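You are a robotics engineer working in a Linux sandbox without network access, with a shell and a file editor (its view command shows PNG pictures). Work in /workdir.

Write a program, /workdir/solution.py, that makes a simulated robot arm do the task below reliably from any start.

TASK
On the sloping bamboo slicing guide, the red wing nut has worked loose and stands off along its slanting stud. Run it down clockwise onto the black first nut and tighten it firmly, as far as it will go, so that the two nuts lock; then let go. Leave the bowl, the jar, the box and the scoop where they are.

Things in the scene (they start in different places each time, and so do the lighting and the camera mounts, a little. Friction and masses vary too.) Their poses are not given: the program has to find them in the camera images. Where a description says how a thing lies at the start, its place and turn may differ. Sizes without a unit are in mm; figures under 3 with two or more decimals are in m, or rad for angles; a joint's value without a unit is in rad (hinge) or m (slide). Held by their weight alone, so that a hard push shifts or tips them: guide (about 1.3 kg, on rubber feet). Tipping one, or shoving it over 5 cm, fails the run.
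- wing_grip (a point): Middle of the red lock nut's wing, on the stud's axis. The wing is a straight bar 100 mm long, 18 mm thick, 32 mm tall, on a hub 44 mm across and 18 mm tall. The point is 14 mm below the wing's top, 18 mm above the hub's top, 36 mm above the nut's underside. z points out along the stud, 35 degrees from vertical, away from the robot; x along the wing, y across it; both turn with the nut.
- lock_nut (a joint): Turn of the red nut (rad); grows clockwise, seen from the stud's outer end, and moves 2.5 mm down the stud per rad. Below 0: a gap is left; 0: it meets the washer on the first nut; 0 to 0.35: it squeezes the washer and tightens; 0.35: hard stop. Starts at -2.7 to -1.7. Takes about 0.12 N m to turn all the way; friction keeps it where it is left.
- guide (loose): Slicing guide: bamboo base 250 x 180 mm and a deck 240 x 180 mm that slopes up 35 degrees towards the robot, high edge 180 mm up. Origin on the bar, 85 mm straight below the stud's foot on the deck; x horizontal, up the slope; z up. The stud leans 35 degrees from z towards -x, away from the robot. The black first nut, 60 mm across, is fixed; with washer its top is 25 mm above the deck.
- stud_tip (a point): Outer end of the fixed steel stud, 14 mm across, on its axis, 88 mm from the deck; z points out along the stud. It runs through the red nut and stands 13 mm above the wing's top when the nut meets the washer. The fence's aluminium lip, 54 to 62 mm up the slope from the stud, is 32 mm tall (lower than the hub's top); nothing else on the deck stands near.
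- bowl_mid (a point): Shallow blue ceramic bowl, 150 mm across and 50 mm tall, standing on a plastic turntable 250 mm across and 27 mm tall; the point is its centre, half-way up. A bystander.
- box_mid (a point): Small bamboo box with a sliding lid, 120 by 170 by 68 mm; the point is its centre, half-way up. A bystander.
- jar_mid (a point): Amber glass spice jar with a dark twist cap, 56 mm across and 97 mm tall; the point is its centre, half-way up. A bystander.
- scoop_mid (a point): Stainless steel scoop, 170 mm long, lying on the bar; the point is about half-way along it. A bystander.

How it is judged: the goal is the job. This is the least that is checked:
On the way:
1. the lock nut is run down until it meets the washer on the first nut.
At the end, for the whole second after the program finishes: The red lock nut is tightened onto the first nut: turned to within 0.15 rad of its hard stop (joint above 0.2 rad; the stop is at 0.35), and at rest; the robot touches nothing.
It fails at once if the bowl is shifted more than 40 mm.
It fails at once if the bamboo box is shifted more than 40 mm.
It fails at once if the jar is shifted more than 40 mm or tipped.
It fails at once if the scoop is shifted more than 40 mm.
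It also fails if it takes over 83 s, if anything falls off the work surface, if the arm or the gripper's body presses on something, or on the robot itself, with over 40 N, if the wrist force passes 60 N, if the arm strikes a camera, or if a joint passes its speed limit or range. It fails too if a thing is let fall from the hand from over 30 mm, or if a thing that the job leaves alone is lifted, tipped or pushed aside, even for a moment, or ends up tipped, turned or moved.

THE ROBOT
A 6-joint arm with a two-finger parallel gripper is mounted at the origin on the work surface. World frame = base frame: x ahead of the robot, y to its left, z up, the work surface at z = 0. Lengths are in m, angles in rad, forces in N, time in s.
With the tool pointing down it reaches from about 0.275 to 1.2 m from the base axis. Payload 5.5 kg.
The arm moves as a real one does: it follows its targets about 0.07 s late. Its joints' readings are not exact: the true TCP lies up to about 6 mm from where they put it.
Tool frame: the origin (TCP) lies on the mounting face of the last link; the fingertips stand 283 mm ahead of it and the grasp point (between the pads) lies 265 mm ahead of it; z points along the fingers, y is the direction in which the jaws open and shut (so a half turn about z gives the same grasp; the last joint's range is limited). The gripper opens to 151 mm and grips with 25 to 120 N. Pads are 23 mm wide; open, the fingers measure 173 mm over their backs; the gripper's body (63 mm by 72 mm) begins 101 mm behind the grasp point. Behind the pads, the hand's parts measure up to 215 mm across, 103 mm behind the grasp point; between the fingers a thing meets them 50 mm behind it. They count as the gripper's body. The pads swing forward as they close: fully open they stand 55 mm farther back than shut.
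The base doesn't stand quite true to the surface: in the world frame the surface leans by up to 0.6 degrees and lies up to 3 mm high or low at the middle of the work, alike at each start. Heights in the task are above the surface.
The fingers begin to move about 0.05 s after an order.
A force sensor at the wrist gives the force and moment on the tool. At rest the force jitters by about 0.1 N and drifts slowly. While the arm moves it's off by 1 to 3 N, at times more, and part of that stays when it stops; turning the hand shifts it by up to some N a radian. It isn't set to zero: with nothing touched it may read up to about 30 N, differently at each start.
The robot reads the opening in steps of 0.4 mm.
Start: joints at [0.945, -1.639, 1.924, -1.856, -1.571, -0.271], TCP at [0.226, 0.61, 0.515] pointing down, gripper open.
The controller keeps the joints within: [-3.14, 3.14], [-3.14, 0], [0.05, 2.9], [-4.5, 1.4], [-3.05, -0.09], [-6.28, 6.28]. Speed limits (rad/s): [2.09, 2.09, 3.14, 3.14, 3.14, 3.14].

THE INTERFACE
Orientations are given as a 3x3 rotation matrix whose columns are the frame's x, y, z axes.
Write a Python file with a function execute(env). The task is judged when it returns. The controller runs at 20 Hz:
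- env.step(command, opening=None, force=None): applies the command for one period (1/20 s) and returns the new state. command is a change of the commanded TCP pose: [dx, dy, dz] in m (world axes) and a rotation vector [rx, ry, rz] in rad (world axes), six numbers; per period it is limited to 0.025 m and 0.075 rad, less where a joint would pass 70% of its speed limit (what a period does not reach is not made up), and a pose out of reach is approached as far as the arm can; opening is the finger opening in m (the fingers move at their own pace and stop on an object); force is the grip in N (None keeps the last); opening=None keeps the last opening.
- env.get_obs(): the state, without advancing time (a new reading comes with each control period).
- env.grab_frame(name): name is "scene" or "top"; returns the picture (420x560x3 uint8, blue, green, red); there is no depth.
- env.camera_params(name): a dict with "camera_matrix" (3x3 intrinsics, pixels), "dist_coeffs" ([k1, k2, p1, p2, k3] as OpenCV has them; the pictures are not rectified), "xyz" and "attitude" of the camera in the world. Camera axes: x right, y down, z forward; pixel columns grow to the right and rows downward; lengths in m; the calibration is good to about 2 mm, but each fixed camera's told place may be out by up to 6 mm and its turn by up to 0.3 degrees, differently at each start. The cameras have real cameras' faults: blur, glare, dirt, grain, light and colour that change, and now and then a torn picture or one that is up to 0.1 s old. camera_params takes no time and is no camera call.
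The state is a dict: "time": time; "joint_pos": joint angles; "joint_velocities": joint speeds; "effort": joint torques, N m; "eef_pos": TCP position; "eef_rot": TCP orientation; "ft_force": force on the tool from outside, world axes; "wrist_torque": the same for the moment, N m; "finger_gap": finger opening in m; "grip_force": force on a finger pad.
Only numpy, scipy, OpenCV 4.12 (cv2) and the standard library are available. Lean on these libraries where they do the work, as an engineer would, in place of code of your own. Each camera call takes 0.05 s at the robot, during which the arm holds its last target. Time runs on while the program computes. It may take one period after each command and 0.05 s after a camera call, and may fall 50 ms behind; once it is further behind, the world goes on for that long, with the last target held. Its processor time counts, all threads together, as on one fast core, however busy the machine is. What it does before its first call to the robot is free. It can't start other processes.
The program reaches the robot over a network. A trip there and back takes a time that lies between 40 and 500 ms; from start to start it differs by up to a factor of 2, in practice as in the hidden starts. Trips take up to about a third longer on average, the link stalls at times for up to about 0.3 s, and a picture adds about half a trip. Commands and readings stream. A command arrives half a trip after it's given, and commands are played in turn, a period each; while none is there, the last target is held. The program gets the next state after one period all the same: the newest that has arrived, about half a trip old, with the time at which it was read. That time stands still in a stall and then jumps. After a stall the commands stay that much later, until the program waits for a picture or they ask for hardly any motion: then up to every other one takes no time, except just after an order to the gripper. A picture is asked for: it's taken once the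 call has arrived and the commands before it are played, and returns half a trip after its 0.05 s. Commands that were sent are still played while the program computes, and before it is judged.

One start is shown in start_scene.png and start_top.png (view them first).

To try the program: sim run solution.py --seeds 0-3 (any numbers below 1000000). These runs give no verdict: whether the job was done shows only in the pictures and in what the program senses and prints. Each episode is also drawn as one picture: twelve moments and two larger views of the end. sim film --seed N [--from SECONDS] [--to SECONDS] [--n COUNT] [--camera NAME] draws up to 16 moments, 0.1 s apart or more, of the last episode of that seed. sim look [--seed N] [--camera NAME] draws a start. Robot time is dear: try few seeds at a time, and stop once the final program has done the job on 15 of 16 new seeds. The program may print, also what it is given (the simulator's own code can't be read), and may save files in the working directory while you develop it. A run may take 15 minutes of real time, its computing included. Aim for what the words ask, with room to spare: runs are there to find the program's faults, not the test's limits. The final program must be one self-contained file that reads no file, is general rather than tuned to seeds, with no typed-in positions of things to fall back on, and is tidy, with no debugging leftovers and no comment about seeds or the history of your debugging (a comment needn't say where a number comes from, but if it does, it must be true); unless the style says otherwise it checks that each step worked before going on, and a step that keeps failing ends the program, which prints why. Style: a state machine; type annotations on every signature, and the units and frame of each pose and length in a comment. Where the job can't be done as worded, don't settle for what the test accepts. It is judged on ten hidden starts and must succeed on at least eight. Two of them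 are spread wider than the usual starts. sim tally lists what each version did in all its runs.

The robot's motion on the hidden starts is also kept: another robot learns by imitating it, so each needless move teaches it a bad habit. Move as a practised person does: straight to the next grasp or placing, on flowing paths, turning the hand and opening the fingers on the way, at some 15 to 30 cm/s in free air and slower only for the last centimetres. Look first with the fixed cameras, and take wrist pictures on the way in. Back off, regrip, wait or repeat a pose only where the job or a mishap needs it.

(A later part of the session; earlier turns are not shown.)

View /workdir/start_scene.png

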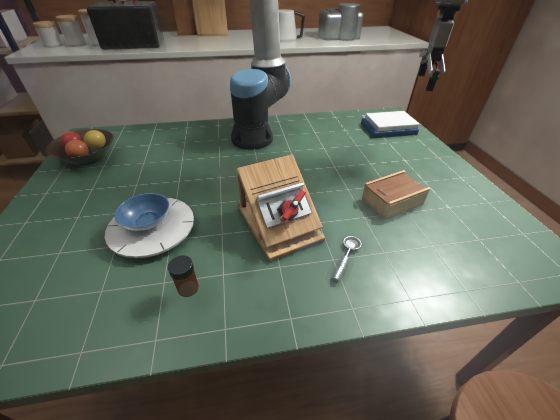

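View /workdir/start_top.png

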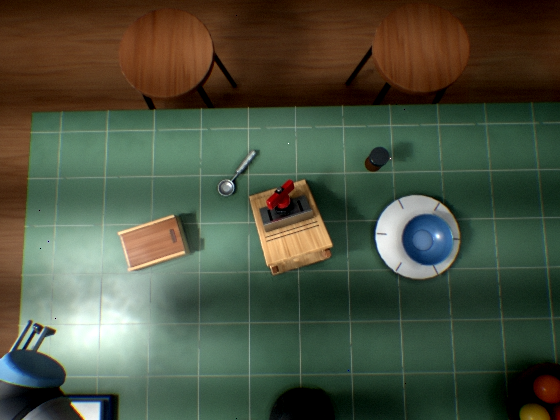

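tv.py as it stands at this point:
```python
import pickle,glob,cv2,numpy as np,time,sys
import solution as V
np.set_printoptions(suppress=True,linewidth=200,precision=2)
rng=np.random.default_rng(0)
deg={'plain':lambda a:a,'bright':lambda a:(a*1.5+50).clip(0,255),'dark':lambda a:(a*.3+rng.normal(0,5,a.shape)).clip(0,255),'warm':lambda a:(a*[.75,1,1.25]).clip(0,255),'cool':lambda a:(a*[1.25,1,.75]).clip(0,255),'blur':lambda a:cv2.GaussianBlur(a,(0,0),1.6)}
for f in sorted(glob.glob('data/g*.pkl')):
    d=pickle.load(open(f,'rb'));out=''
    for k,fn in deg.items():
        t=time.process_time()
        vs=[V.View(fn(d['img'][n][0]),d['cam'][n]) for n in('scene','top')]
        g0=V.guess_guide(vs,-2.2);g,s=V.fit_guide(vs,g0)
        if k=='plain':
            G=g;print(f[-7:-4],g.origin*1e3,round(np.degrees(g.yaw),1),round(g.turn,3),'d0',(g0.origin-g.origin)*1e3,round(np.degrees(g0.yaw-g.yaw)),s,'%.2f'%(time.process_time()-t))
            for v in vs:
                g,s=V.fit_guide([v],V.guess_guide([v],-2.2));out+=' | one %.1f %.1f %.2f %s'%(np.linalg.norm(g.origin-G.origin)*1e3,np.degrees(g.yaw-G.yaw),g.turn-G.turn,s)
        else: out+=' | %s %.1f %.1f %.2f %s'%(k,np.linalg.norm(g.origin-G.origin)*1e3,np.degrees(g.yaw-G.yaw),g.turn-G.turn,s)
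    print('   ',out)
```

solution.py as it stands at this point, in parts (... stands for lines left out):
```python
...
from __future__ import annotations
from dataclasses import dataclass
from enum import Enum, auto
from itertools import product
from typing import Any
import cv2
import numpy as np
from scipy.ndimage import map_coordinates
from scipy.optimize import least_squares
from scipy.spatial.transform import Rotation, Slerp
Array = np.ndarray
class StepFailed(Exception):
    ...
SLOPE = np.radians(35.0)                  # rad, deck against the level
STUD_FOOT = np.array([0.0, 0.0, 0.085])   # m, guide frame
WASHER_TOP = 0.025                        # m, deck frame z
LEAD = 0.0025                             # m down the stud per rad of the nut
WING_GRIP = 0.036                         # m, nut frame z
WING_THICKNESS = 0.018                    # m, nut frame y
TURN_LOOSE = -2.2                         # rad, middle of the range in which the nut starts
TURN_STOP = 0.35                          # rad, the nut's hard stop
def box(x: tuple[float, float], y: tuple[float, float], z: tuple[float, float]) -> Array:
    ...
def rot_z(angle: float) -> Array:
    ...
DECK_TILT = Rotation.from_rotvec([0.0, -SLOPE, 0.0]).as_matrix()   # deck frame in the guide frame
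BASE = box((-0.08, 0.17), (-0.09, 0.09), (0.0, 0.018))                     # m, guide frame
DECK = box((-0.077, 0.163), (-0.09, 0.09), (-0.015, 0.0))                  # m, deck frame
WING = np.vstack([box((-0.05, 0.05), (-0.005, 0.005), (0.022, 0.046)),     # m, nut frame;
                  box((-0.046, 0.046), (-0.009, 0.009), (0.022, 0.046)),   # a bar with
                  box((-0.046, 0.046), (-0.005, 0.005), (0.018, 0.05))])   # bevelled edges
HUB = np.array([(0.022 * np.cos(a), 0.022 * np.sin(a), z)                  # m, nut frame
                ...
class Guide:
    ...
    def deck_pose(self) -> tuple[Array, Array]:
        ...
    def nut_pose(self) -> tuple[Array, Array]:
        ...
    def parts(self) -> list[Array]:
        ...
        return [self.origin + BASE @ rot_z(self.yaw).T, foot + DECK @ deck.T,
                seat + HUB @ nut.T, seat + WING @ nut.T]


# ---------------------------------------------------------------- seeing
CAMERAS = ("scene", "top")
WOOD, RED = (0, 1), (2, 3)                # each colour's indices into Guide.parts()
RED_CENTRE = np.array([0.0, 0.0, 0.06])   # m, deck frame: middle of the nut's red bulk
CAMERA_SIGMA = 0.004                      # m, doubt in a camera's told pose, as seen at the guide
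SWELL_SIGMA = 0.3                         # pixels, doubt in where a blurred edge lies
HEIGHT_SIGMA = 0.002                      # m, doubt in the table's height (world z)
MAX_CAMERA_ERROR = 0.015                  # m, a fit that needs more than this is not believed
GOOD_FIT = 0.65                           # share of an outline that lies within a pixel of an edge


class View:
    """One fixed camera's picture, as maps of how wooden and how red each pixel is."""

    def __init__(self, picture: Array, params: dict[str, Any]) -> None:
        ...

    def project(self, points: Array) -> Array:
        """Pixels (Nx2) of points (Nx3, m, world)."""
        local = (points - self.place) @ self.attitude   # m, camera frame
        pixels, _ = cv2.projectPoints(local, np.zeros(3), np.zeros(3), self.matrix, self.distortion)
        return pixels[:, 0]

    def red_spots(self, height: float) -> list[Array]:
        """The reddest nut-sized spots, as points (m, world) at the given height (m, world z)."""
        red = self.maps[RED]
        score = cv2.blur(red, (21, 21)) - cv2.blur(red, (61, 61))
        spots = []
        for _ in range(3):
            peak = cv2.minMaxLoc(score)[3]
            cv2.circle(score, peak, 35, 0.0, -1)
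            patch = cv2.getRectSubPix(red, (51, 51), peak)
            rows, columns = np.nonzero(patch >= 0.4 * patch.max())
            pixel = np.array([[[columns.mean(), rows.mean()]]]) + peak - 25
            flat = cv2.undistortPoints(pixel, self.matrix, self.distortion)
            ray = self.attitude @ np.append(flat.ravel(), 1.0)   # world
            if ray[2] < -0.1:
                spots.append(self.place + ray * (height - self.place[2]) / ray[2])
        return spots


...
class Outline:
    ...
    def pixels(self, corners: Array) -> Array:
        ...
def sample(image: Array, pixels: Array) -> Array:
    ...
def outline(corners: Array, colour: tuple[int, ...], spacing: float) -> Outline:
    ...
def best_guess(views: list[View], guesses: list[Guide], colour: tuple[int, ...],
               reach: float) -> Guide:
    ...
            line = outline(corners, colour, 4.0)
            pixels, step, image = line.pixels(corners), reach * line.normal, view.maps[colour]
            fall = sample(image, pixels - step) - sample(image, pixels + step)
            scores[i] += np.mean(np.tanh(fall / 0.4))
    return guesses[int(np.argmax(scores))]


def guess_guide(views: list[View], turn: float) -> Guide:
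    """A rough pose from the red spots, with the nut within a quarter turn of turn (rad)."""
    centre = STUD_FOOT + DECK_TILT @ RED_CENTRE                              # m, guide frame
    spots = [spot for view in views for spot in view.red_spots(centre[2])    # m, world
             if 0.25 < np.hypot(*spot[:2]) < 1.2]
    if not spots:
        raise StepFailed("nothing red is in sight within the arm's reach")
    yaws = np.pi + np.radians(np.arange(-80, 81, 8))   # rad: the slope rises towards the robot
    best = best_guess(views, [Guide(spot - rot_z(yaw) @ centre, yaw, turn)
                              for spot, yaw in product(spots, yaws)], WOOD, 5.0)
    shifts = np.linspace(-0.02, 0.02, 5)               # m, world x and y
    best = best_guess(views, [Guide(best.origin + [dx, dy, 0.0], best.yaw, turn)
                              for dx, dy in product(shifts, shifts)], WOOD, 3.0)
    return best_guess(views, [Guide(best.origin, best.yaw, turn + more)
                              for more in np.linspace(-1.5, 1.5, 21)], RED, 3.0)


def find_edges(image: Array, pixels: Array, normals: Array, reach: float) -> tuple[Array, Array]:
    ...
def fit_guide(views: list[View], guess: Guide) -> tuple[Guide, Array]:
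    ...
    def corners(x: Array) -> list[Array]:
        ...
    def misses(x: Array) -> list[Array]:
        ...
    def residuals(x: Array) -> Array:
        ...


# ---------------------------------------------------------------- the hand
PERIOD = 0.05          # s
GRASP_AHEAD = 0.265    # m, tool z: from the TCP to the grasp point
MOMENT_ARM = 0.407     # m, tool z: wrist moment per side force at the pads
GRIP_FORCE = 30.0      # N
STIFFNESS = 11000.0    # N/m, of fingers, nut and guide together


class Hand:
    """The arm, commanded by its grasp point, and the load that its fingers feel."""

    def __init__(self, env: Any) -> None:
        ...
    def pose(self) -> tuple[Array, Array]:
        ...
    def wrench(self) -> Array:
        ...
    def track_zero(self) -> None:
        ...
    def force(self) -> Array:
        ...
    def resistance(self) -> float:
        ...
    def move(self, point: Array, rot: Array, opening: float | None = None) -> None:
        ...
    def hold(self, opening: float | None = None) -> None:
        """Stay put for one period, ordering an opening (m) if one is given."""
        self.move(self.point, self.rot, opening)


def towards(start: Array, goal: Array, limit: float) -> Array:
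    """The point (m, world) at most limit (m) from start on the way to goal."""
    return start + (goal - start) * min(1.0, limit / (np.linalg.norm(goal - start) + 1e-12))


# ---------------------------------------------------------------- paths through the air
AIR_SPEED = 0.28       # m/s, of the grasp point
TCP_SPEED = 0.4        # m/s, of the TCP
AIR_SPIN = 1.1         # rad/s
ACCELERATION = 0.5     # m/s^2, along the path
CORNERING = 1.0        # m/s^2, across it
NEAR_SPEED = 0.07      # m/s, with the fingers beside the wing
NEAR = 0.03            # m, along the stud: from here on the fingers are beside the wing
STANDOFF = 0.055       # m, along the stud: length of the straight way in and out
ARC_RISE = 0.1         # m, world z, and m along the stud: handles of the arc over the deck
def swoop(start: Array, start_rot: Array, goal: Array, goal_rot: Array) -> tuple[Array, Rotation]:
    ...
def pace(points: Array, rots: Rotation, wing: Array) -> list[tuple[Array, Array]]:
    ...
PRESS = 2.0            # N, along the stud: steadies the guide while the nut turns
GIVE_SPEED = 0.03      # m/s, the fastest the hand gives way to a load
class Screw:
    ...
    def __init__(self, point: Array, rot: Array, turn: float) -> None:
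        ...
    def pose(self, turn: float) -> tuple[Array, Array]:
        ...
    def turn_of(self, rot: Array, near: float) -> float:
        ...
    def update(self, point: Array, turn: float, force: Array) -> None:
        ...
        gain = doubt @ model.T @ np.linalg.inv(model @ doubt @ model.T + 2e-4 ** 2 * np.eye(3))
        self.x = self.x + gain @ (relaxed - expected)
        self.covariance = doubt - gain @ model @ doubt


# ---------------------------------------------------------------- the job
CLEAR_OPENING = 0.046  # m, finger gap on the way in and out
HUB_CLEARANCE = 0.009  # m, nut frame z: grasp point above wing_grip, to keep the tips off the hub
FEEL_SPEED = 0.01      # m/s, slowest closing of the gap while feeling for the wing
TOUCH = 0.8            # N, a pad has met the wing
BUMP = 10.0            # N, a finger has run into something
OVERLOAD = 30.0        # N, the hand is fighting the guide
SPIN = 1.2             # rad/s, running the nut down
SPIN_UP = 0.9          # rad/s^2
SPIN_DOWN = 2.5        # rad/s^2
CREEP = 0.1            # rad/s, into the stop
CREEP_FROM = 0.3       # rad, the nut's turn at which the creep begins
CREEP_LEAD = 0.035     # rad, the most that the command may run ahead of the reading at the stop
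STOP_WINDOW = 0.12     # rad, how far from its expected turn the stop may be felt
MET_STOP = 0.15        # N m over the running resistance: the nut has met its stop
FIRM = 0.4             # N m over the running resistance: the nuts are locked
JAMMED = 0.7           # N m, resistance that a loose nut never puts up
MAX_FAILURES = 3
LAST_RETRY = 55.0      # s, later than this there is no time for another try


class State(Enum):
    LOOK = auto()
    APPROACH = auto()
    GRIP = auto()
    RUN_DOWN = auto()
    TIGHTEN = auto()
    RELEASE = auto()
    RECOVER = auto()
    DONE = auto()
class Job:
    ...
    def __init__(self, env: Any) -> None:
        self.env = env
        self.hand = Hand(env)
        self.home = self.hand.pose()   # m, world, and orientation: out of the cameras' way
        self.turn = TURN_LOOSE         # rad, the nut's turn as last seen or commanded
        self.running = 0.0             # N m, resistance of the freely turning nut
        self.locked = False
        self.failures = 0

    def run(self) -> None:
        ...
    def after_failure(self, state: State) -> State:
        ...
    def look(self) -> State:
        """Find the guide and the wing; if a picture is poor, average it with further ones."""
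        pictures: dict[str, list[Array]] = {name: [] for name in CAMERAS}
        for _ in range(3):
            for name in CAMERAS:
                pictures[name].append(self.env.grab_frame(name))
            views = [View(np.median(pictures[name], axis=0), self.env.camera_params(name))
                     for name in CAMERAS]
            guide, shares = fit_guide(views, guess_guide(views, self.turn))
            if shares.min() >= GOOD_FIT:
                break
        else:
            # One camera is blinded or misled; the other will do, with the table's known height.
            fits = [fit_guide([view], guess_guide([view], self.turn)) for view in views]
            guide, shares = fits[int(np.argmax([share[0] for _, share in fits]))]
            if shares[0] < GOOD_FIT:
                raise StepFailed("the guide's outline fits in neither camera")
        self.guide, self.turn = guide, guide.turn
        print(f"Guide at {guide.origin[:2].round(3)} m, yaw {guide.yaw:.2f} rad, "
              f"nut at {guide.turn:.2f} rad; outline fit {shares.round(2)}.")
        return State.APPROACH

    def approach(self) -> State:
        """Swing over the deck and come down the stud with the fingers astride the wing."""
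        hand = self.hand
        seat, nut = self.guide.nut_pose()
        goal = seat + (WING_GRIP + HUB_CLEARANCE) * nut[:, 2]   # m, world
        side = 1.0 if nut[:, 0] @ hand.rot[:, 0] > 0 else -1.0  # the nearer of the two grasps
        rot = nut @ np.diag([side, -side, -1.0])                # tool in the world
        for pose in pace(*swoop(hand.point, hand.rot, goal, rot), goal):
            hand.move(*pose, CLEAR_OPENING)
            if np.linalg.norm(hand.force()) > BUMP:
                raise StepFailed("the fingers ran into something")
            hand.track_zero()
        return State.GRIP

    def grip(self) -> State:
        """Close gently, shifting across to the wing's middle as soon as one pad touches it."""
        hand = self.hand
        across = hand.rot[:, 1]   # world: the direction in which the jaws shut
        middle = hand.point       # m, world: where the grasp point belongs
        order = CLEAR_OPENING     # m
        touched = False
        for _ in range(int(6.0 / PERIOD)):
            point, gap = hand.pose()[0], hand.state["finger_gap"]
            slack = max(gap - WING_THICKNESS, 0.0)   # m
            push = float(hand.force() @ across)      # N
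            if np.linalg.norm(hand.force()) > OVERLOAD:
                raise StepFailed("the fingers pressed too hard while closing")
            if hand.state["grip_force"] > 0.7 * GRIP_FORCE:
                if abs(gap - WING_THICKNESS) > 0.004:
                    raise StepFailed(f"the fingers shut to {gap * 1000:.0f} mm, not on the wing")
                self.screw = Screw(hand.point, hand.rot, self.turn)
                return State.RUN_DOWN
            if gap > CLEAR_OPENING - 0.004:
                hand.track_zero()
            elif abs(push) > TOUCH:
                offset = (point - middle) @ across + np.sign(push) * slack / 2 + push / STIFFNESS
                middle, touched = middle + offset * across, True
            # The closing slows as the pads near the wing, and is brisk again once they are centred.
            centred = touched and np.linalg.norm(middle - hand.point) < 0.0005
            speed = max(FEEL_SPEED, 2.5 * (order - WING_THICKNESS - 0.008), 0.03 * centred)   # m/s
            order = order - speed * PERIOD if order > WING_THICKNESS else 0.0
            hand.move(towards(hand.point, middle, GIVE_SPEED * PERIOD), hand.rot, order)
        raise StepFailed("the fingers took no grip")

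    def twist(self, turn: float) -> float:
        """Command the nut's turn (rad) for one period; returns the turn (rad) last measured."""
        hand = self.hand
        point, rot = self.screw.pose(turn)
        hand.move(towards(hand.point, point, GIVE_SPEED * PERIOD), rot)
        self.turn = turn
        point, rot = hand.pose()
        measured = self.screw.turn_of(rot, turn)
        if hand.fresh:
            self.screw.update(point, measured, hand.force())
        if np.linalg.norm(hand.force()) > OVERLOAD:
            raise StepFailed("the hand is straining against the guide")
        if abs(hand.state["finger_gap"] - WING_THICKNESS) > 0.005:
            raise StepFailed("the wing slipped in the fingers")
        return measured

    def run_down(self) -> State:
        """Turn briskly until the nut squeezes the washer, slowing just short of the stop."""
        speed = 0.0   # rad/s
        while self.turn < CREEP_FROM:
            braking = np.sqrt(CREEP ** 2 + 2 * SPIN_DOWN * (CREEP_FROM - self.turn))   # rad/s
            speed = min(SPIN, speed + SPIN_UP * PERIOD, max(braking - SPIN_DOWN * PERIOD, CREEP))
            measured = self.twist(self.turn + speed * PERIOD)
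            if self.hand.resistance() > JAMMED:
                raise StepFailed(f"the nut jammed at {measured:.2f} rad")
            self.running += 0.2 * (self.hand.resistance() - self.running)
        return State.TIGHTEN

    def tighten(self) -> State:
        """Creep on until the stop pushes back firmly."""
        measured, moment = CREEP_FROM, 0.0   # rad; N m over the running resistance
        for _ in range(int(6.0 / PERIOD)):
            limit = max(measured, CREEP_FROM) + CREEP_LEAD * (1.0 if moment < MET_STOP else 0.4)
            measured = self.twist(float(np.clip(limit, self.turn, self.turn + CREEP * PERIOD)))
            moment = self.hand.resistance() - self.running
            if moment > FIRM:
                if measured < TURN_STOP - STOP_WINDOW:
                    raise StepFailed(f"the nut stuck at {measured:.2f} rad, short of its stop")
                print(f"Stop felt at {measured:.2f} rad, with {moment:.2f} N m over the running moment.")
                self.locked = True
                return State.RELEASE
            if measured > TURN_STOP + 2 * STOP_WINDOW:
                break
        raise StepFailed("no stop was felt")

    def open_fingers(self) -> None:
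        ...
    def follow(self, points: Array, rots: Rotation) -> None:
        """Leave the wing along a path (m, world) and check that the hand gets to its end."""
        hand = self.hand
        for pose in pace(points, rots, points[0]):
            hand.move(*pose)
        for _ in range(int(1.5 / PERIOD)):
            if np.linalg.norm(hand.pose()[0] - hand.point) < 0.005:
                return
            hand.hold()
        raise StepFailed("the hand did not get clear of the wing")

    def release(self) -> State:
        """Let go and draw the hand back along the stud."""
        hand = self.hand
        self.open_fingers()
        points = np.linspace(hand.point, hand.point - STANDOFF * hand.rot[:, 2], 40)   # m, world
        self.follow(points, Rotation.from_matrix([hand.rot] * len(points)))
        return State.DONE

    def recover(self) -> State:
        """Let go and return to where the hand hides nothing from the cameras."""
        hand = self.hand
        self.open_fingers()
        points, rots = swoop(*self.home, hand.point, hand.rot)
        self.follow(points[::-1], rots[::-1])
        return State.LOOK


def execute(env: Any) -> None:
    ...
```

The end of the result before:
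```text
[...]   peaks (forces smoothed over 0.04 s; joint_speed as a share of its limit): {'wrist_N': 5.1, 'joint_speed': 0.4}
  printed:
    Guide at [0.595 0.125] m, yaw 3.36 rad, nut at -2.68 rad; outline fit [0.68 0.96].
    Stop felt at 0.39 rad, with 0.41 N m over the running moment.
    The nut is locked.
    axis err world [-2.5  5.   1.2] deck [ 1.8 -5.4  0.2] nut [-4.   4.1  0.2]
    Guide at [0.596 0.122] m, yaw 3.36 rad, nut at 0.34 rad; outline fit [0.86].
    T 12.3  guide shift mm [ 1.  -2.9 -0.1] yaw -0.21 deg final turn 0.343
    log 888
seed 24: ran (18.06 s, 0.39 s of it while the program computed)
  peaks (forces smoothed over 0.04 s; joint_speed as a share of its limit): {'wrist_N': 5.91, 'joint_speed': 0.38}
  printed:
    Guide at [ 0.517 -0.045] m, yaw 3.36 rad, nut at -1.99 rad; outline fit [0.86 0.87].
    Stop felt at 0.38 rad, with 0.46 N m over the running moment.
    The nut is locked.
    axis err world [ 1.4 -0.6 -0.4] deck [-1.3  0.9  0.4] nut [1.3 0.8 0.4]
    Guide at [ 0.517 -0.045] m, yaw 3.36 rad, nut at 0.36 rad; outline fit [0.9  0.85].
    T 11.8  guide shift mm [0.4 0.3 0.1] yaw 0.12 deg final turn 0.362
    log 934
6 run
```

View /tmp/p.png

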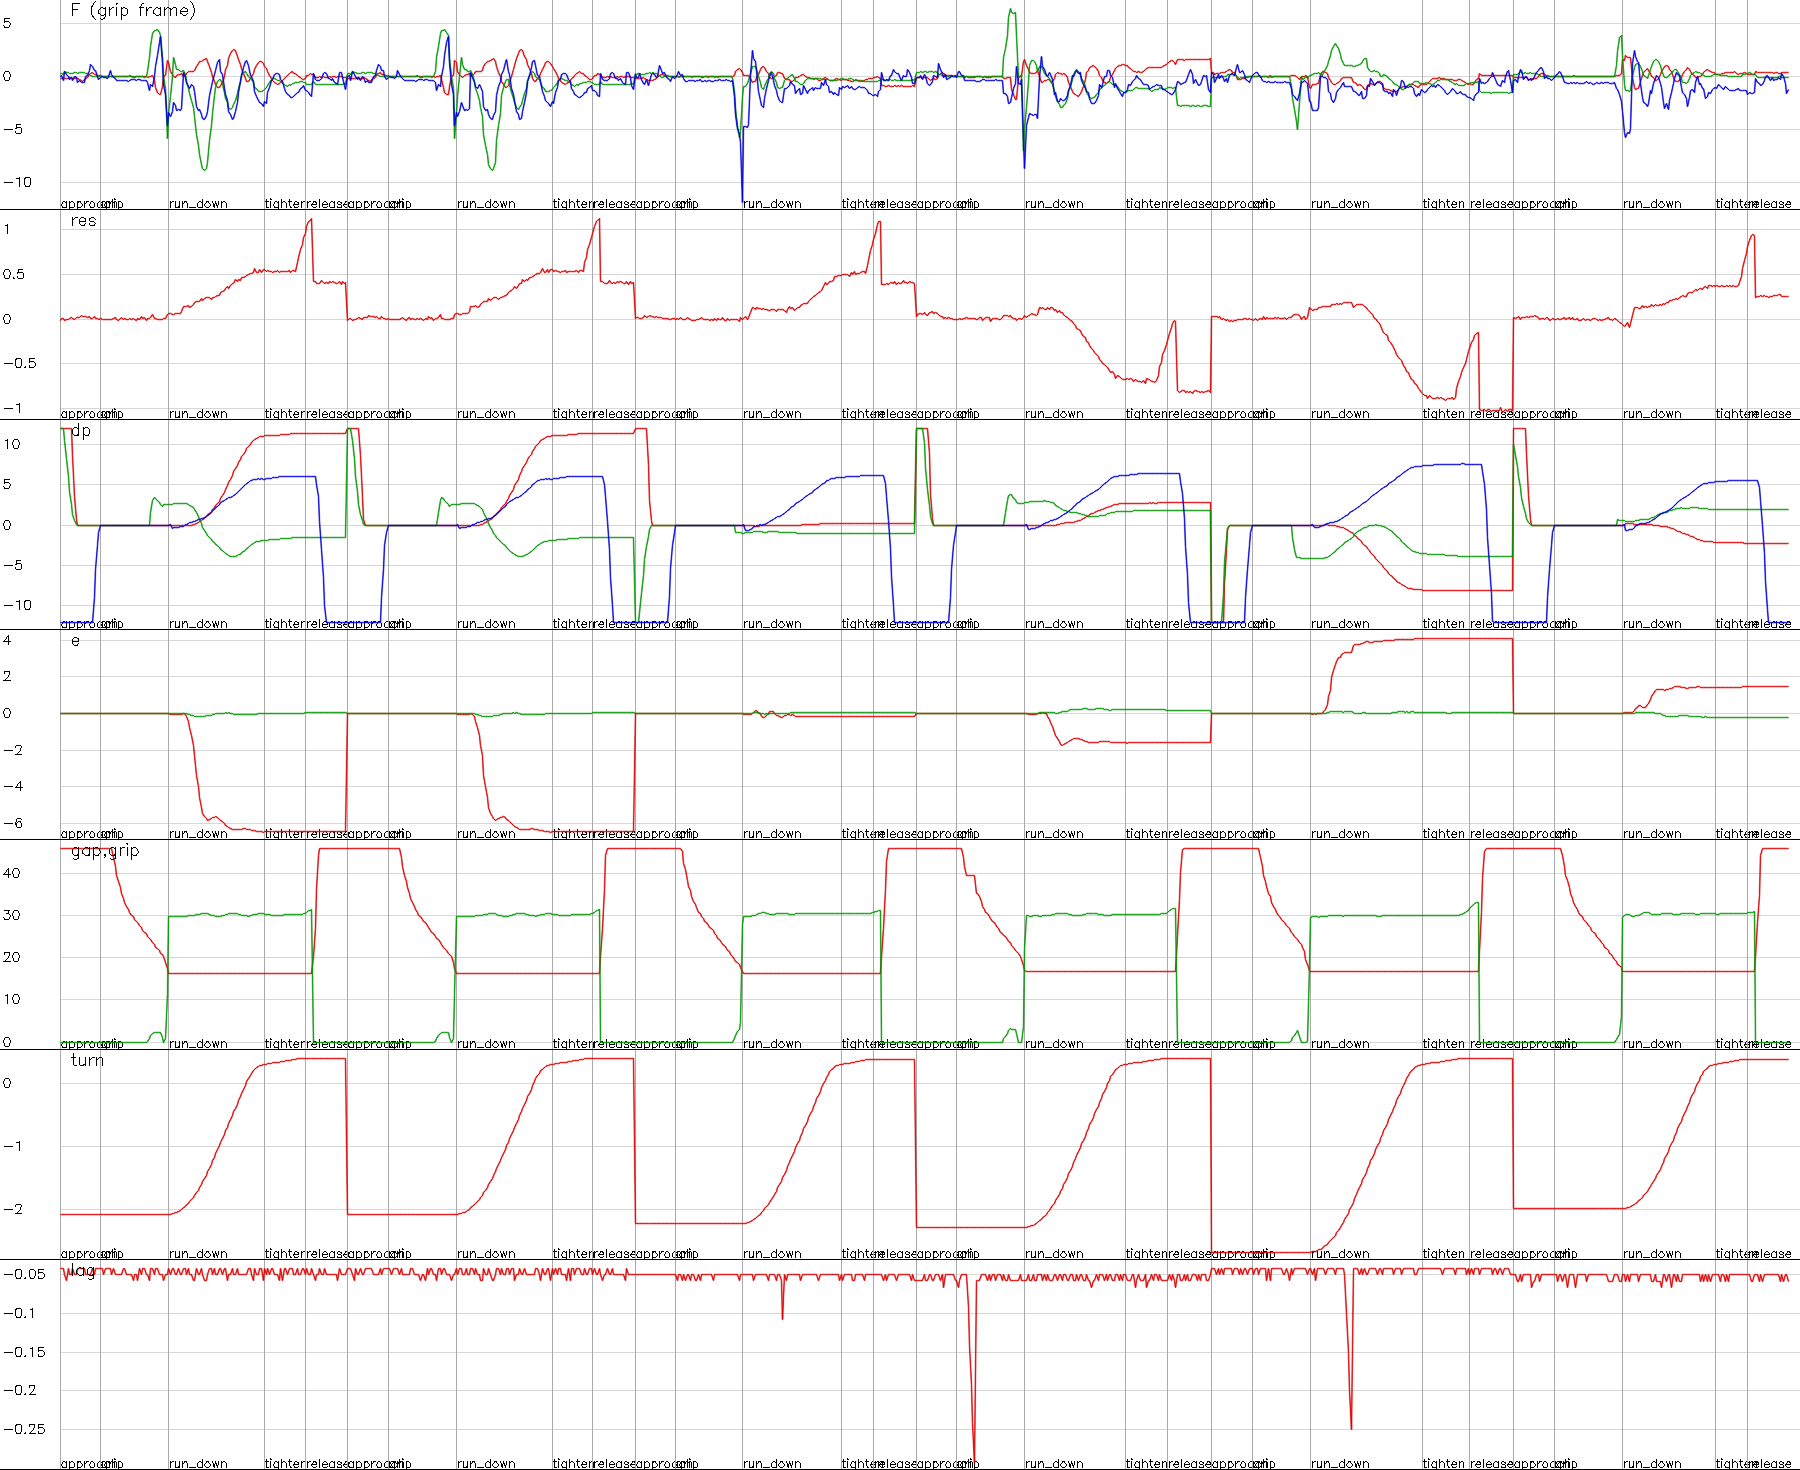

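```bash
cd /workdir; cat > /tmp/l.py <<'E'
import sys;sys.path.insert(0,'/workdir')
import pickle,cv2,numpy as np,solution as V
d=pickle.load(open('data/r888.pkl','rb'));r=[]
for k in (0,1):
    vs=[V.View(d['img'][n][k],d['cam'][n]) for n in('scene','top')]
    g,s=V.fit_guide(vs,V.guess_guide(vs,[-2.2,.35][k]));print(s)
    g,s=V.fit_guide(vs[:1],g);print(s)
    co=vs[0].project(np.vstack(g.parts()));c=co[:16].mean(0).astype(int)-60;row=[]
    for im in (d['img']['scene'][k],cv2.cvtColor((vs[0].maps[V.WOOD]*200+100).clip(0,255).astype(np.uint8),cv2.COLOR_GRAY2BGR),cv2.cvtColor((vs[0].maps[V.RED]*200).clip(0,255).astype(np.uint8),cv2.COLOR_GRAY2BGR)):
        im=cv2.resize(im[c[1]:c[1]+120,c[0]:c[0]+120],None,fx=5,fy=5,interpolation=cv2.INTER_CUBIC)
        for col in (V.WOOD,V.RED):
            l=V.outline(co,col,1.5);p=l.pixels(co);e,w=V.find_edges(vs[0].maps[col],p,l.normal,2.5)
            for a,b,ww in zip(p,e,w): cv2.circle(im,tuple(((a-c+.5)*5).astype(int)),1,(255,255,0) if np.linalg.norm(a-b)<1 and ww>.25 else (255,0,255),-1)
        row.append(im)
    r.append(np.hstack(row))
cv2.imwrite('/tmp/z.png',np.vstack(r))
E
python3 /tmp/l.py
```

View /tmp/z.png

```text
[0.67948718 0.96      ]
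[0.65789474]
[0.61538462 0.85714286]
[0.64935065]
```

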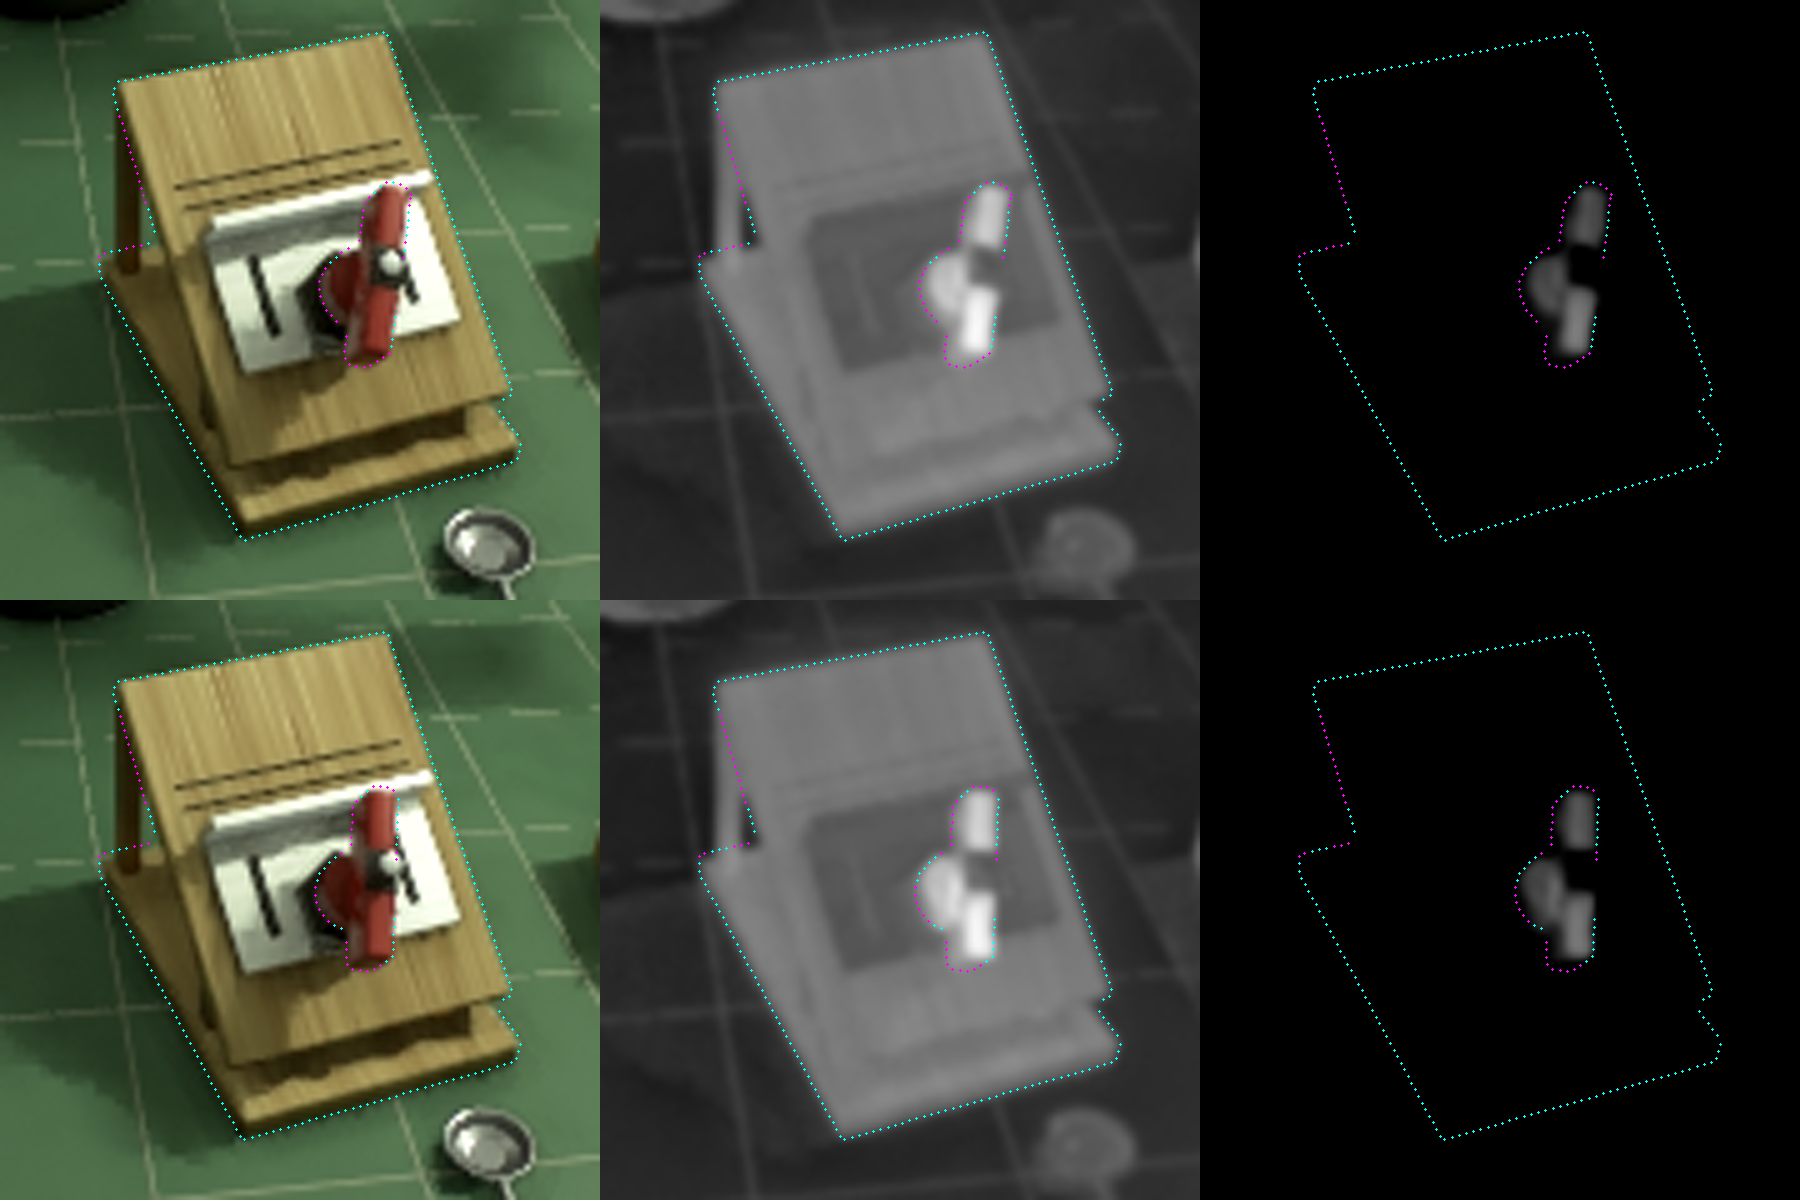

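```bash
cd /workdir; python3 - <<'E'
s=open('solution.py').read()
def rep(a,b):
    global s
    assert s.count(a)==1,a
    s=s.replace(a,b)
rep("STIFFNESS = 11000.0    # N/m, of fingers, nut and guide together","STIFFNESS = 15000.0    # N/m, taken for fingers, nut and guide together")
rep("GOOD_FIT = 0.65                           # share of an outline that lies within a pixel of an edge",
"GOOD_FIT = 0.65                           # share of an outline on an edge: due from one view\nFAIR_FIT = 0.4                            # the same, due from the other")
rep("RED_CENTRE = np.array([0.0, 0.0, 0.06])   # m, deck frame: middle of the nut's red bulk","RED_CENTRE = STUD_FOOT + DECK_TILT @ [0.0, 0.0, 0.06]   # m, guide frame: middle of the red nut")
rep('''    def red_spots(self, height: float) -> list[Array]:
        """The reddest nut-sized spots, as points (m, world) at the given height (m, world z)."""''','''    def red_spots(self) -> list[Array]:
        """The reddest nut-sized spots within reach, as points (m, world) at the nut's height."""''')
rep('''(height - self.place[2]) / ray[2])
        return spots''','''(RED_CENTRE[2] - self.place[2]) / ray[2])
        return [spot for spot in spots if 0.25 < np.hypot(*spot[:2]) < 1.2]''')
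a=s.index("def guess_guide");b=s.index("    yaws = np.pi")
s=s[:a]+'''def guess_guide(views: list[View], spots: list[Array], turn: float) -> Guide:
    """A rough pose, with the nut at one of spots (m, world), a quarter turn or less from turn (rad)."""
'''+s[b:]
rep("rot_z(yaw) @ centre, yaw","rot_z(yaw) @ RED_CENTRE, yaw")
a=s.index("        pictures: dict[str, list[Array]]");b=s.index("        self.guide, self.turn = guide")
s=s[:a]+'''        pictures: dict[str, list[Array]] = {name: [] for name in CAMERAS}
        for _ in range(3):
            for name in CAMERAS:
                pictures[name].append(self.env.grab_frame(name))
            views = [View(np.median(pictures[name], axis=0), self.env.camera_params(name))
                     for name in CAMERAS]
            spots = [spot for view in views for spot in view.red_spots()]   # m, world
            if not spots:
                raise StepFailed("nothing red is in sight within the arm's reach")
            guide, shares = fit_guide(views, guess_guide(views, spots, self.turn))
            if shares.max() >= GOOD_FIT and shares.min() >= FAIR_FIT:
                break
        else:
            # One camera is blinded or misled; the other will do, with the table's known height.
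            fits = [fit_guide([view], guess_guide([view], spots, self.turn)) for view in views]
            guide, shares = fits[int(np.argmax([share[0] for _, share in fits]))]
            if shares[0] < GOOD_FIT:
                raise StepFailed("the guide's outline fits in neither camera")
'''+s[b:]
rep("if a picture is poor, average it with further ones","if a picture is poor, combine it with further ones")
rep('''        self.move(self.point, self.rot, opening)

''','''        self.move(self.point, self.rot, opening)

    def arrive(self) -> None:
        """Check that the arm has followed its commands, allowing for its lag."""
        for _ in range(int(1.5 / PERIOD)):
            point, rot = self.pose()
            if np.linalg.norm(point - self.point) < 0.006 and np.abs(rot - self.rot).max() < 0.03:
                return
            self.hold()
        self.point, self.rot = self.pose()
        raise StepFailed("the arm did not get to where it was sent")

    def nearer_grasp(self, rot: Array) -> Array:
        """Of a tool orientation (world) and its half turn about z, the one nearer to the present."""
        flipped = rot @ rot_z(np.pi)
        return rot if np.sum(rot * self.rot) >= np.sum(flipped * self.rot) else flipped

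''')
rep('''        side = 1.0 if nut[:, 0] @ hand.rot[:, 0] > 0 else -1.0  # the nearer of the two grasps
        rot = nut @ np.diag([side, -side, -1.0])                # tool in the world
''','''        rot = hand.nearer_grasp(nut @ np.diag([1.0, -1.0, -1.0]))
''')
rep('''            hand.track_zero()
        return State.GRIP''','''            hand.track_zero()
        hand.arrive()
        return State.GRIP''')
rep("HUB_CLEARANCE = 0.009 ","HUB_CLEARANCE = 0.011 ")
rep("BUMP = 10.0 ","BUMP = 15.0 ")
rep('''MET_STOP = 0.15        # N m over the running resistance: the nut has met its stop
FIRM = 0.4             # N m over the running resistance: the nuts are locked
JAMMED = 0.7           # N m, resistance that a loose nut never puts up
''','''RISE_OVER = 0.1        # rad, the turn over which a rise in resistance is judged
MET_STOP = 0.15        # N m of rise: the nut has met its stop
FIRM = 0.4             # N m of rise: the nuts are locked
JAMMED = 0.6           # N m of rise, short of the stop: something is in the way
''')
rep("        self.running = 0.0             # N m, resistance of the freely turning nut\n","        self.felt: list[tuple[float, float]] = []   # turn (rad) and resistance (N m) in this grip\n")
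rep("                self.screw = Screw(hand.point, hand.rot, self.turn)\n","                self.screw = Screw(hand.point, hand.rot, self.turn)\n                self.felt = [(self.turn, hand.resistance())]\n")
rep('''    def twist(self, turn: float) -> float:
        """Command the nut's turn (rad) for one period; returns the turn (rad) last measured."""''','''    def twist(self, turn: float) -> tuple[float, float]:
        """Command the nut's turn (rad) for one period.

        Returns the measured turn (rad) and the recent rise in resistance (N m). The resistance
        itself tells little, because the sensor's zero wanders as the hand turns.
        """''')
rep('''        return measured

''','''        if measured > self.felt[-1][0]:
            self.felt.append((measured, hand.resistance()))
        before = np.interp(min(measured, TURN_STOP) - RISE_OVER, *zip(*self.felt))   # N m
        return measured, hand.resistance() - float(before)

''')
rep('''            measured = self.twist(self.turn + speed * PERIOD)
            if self.hand.resistance() > JAMMED:
                raise StepFailed(f"the nut jammed at {measured:.2f} rad")
            self.running += 0.2 * (self.hand.resistance() - self.running)
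''','''            measured, rise = self.twist(self.turn + speed * PERIOD)
            if rise > JAMMED and measured < TURN_STOP - STOP_WINDOW:
                raise StepFailed(f"the nut jammed at {measured:.2f} rad")
''')
a=s.index("        measured, moment = CREEP_FROM");b=s.index("                self.locked = True")
s=s[:a]+'''        measured, rise = CREEP_FROM, 0.0   # rad, N m
        for _ in range(int(6.0 / PERIOD)):
            limit = max(measured, CREEP_FROM) + CREEP_LEAD * (1.0 if rise < MET_STOP else 0.4)   # rad
            measured, rise = self.twist(float(np.clip(limit, self.turn, self.turn + CREEP * PERIOD)))
            if rise > FIRM:
                if measured < TURN_STOP - STOP_WINDOW:
                    raise StepFailed(f"the nut stuck at {measured:.2f} rad, short of its stop")
                print(f"Stop felt at {measured:.2f} rad; the resistance rose by {rise:.2f} N m.")
'''+s[b:]
rep("STOP_WINDOW = 0.12 ","STOP_WINDOW = 0.08 ")
rep("TURN_STOP + 2 * STOP_WINDOW","TURN_STOP + 3 * STOP_WINDOW")
rep("how far from its expected turn the stop may be felt","how far short of its expected turn the stop may be felt")
a=s.index("        hand = self.hand\n        for pose in pace(points, rots, points[0])");b=s.index("    def release")
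s=s[:a]+'''        for pose in pace(points, rots, points[0]):
            self.hand.move(*pose)
        self.hand.arrive()

'''+s[b:]
rep("swoop(*self.home, hand.point, hand.rot)","swoop(self.home[0], hand.nearer_grasp(self.home[1]), hand.point, hand.rot)")
open('solution.py','w').write(s)
E
cat > tv.py <<'E'
import pickle,glob,cv2,numpy as np,io,contextlib
import solution as V
rng=np.random.default_rng(0)
def tear(a):
    a=a.copy();a[215:]=np.roll(a[215:],12,1);return a
I=lambda a:a
deg={'plain':(I,I),'green':(lambda a:(a*[.9,1.18,.9]).clip(0,255),)*2,'magenta':(lambda a:(a*[1.1,.83,1.1]).clip(0,255),)*2,'white top':(I,lambda a:a*0+255),'black scene':(lambda a:a*0,I),'torn':(tear,I),'both blank':(lambda a:a*0,)*2}
class Env:
    def __init__(s,d,f): s.d=d;s.f=dict(zip(V.CAMERAS,f));s.n=0
    def get_obs(s): return pickle.load(open('data/g000.pkl','rb'))['obs']
    def grab_frame(s,n): s.n+=1;return s.f[n](s.d['img'][n][0]).astype(np.uint8)
    def camera_params(s,n): return s.d['cam'][n]
wrong=[]
for f in sorted(glob.glob('data/[gr]*.pkl')):
    d=pickle.load(open(f,'rb'));out=f[5:9]
    for k,fn in deg.items():
        e=Env(d,fn);j=V.Job(e)
        try:
            with contextlib.redirect_stdout(io.StringIO()): j.look()
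            g=j.guide
            if k=='plain':G=g
            out+=' | %s n%d %.1f %.1f %.2f'%(k,e.n//2,np.linalg.norm(g.origin-G.origin)*1e3,np.degrees(g.yaw-G.yaw),g.turn-G.turn)
        except V.StepFailed: out+=' | %s FAIL'%k
    print(out)
    vs=[V.View(d['img'][n][0],d['cam'][n]) for n in V.CAMERAS]
    for do,dy,dt in (([0,0,0],0,1.5),([0,0,0],1.2,0),([.07,0,0],0,0),([0,.06,0],0,0)):
        g,s=V.fit_guide(vs,V.Guide(G.origin+do,G.yaw+dy,G.turn+dt))
        if np.linalg.norm(g.origin-G.origin)>.008 or abs(g.turn-G.turn)>.15: wrong.append(s.max())
print('best score of a wrong fit',max(wrong),len(wrong))
E
OMP_NUM_THREADS=1 python3 tv.py
```

```text
g000 | plain n1 0.0 0.0 0.00 | green n1 0.4 0.1 -0.00 | magenta n1 1.3 0.0 0.01 | white top n3 6.1 0.0 -0.00 | black scene n3 3.3 -0.0 0.00 | torn n1 1.4 0.0 0.00 | both blank FAIL
g001 | plain n1 0.0 0.0 0.00 | green n1 0.8 -0.0 -0.01 | magenta n1 0.5 -0.0 -0.00 | white top n3 6.2 0.0 0.01 | black scene n3 5.2 -0.1 -0.02 | torn n1 2.7 -0.2 -0.03 | both blank FAIL
g002 | plain n1 0.0 0.0 0.00 | green n1 1.1 -0.1 0.00 | magenta n1 1.9 0.1 -0.04 | white top n3 4.9 0.2 0.00 | black scene n3 2.4 -0.1 -0.00 | torn n1 1.3 -0.1 -0.00 | both blank FAIL
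g003 | plain n1 0.0 0.0 0.00 | green n1 1.2 -0.2 -0.01 | magenta n1 1.7 0.0 -0.00 | white top n3 2.5 0.1 0.00 | black scene n3 2.5 -0.1 -0.00 | torn n1 1.4 -0.0 0.00 | both blank FAIL
g004 | plain n1 0.0 0.0 0.00 | green n1 0.9 -0.0 0.00 | magenta n1 1.2 0.1 -0.01 | white top n3 1.1 0.1 0.01 | black scene n3 1.0 -0.1 -0.01 | torn n1 0.8 -0.0 -0.00 | both blank FAIL
g005 | plain n1 0.0 0.0 0.00 | green n1 1.5 0.3 -0.00 | magenta n1 0.6 -0.0 -0.02 | white top n3 4.6 0.3 0.00 | black scene n3 2.0 -0.1 -0.00 | torn n1 0.4 -0.0 0.00 | both blank FAIL
g006 | plain n1 0.0 0.0 0.00 | green n1 0.5 0.2 0.00 | magenta n1 1.6 -0.1 -0.01 | white top n3 1.4 0.0 0.00 | black scene n3 1.3 -0.0 -0.00 | torn n1 0.3 -0.0 -0.00 | both blank FAIL
g007 | plain n1 0.0 0.0 0.00 | green n1 1.7 0.2 -0.01 | magenta n1 0.8 0.0 -0.00 | white top n3 6.2 -0.3 0.01 | black scene n3 3.6 0.2 -0.00 | torn n1 0.2 0.0 0.00 | both blank FAIL
g008 | plain n1 0.0 0.0 0.00 | green n1 0.7 0.1 -0.01 | magenta n1 1.6 0.1 -0.00 | white top n3 3.8 0.3 0.00 | black scene n3 2.3 -0.2 -0.00 | torn n1 3.1 -0.2 -0.01 | both blank FAIL
g009 | plain n1 0.0 0.0 0.00 | green n1 0.8 -0.1 -0.01 | magenta n1 0.6 0.1 -0.00 | white top n3 7.2 0.2 0.01 | black scene n3 4.0 -0.3 -0.01 | torn n1 1.0 -0.2 -0.01 | both blank FAIL
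g010 | plain n1 0.0 0.0 0.00 | green n1 0.4 -0.1 -0.01 | magenta n1 0.9 0.0 0.01 | white top n3 2.9 0.0 -0.00 | black scene n3 2.8 -0.0 0.00 | torn n1 3.3 0.0 0.01 | both blank FAIL
g011 | plain n1 0.0 0.0 0.00 | green n1 1.0 -0.1 -0.01 | magenta n1 0.6 0.0 -0.00 | white top n3 2.8 -0.2 -0.00 | black scene n3 2.3 0.2 0.00 | torn n1 0.5 0.1 0.00 | both blank FAIL
r000 | plain n1 0.0 0.0 0.00 | green n1 0.7 0.1 -0.01 | magenta n1 1.6 0.1 -0.00 | white top n3 3.8 0.3 0.00 | black scene n3 2.3 -0.2 -0.00 | torn n1 3.1 -0.2 -0.01 | both blank FAIL
r001 | plain n1 0.0 0.0 0.00 | green n1 1.0 -0.1 -0.01 | magenta n1 0.6 0.0 -0.00 | white top n3 2.8 -0.2 -0.00 | black scene n3 2.3 0.2 0.00 | torn n1 0.5 0.1 0.00 | both blank FAIL
r641 | plain n1 0.0 0.0 0.00 | green n1 0.7 0.0 -0.01 | magenta n1 2.1 0.0 -0.02 | white top n3 3.5 0.1 0.00 | black scene n3 2.6 -0.0 -0.00 | torn n1 1.1 -0.1 -0.00 | both blank FAIL
r675 | plain n1 0.0 0.0 0.00 | green n1 2.1 0.2 0.00 | magenta n1 0.4 -0.1 -0.01 | white top n3 11.4 -0.0 -0.00 | black scene n3 5.6 -0.0 -0.00 | torn n1 0.2 -0.0 0.00 | both blank FAIL
r888 | plain n1 0.0 0.0 0.00 | green FAIL | magenta n1 4.9 -0.1 -0.01 | white top n3 4.1 0.2 0.01 | black scene FAIL | torn FAIL | both blank FAIL
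r934 | plain n1 0.0 0.0 0.00 | green n1 1.4 -0.1 -0.01 | magenta n1 3.1 0.1 -0.02 | white top n3 4.4 -0.1 0.00 | black scene n3 3.6 0.0 -0.00 | torn n1 0.7 0.0 -0.00 | both blank FAIL
r980 | plain n1 0.0 0.0 0.00 | green n1 1.1 0.1 -0.01 | magenta n1 2.2 0.0 -0.03 | white top FAIL | black scene n3 1.7 0.1 -0.01 | torn n1 0.2 0.0 -0.00 | both blank FAIL
best score of a wrong fit 0.7272727272727273 74
```

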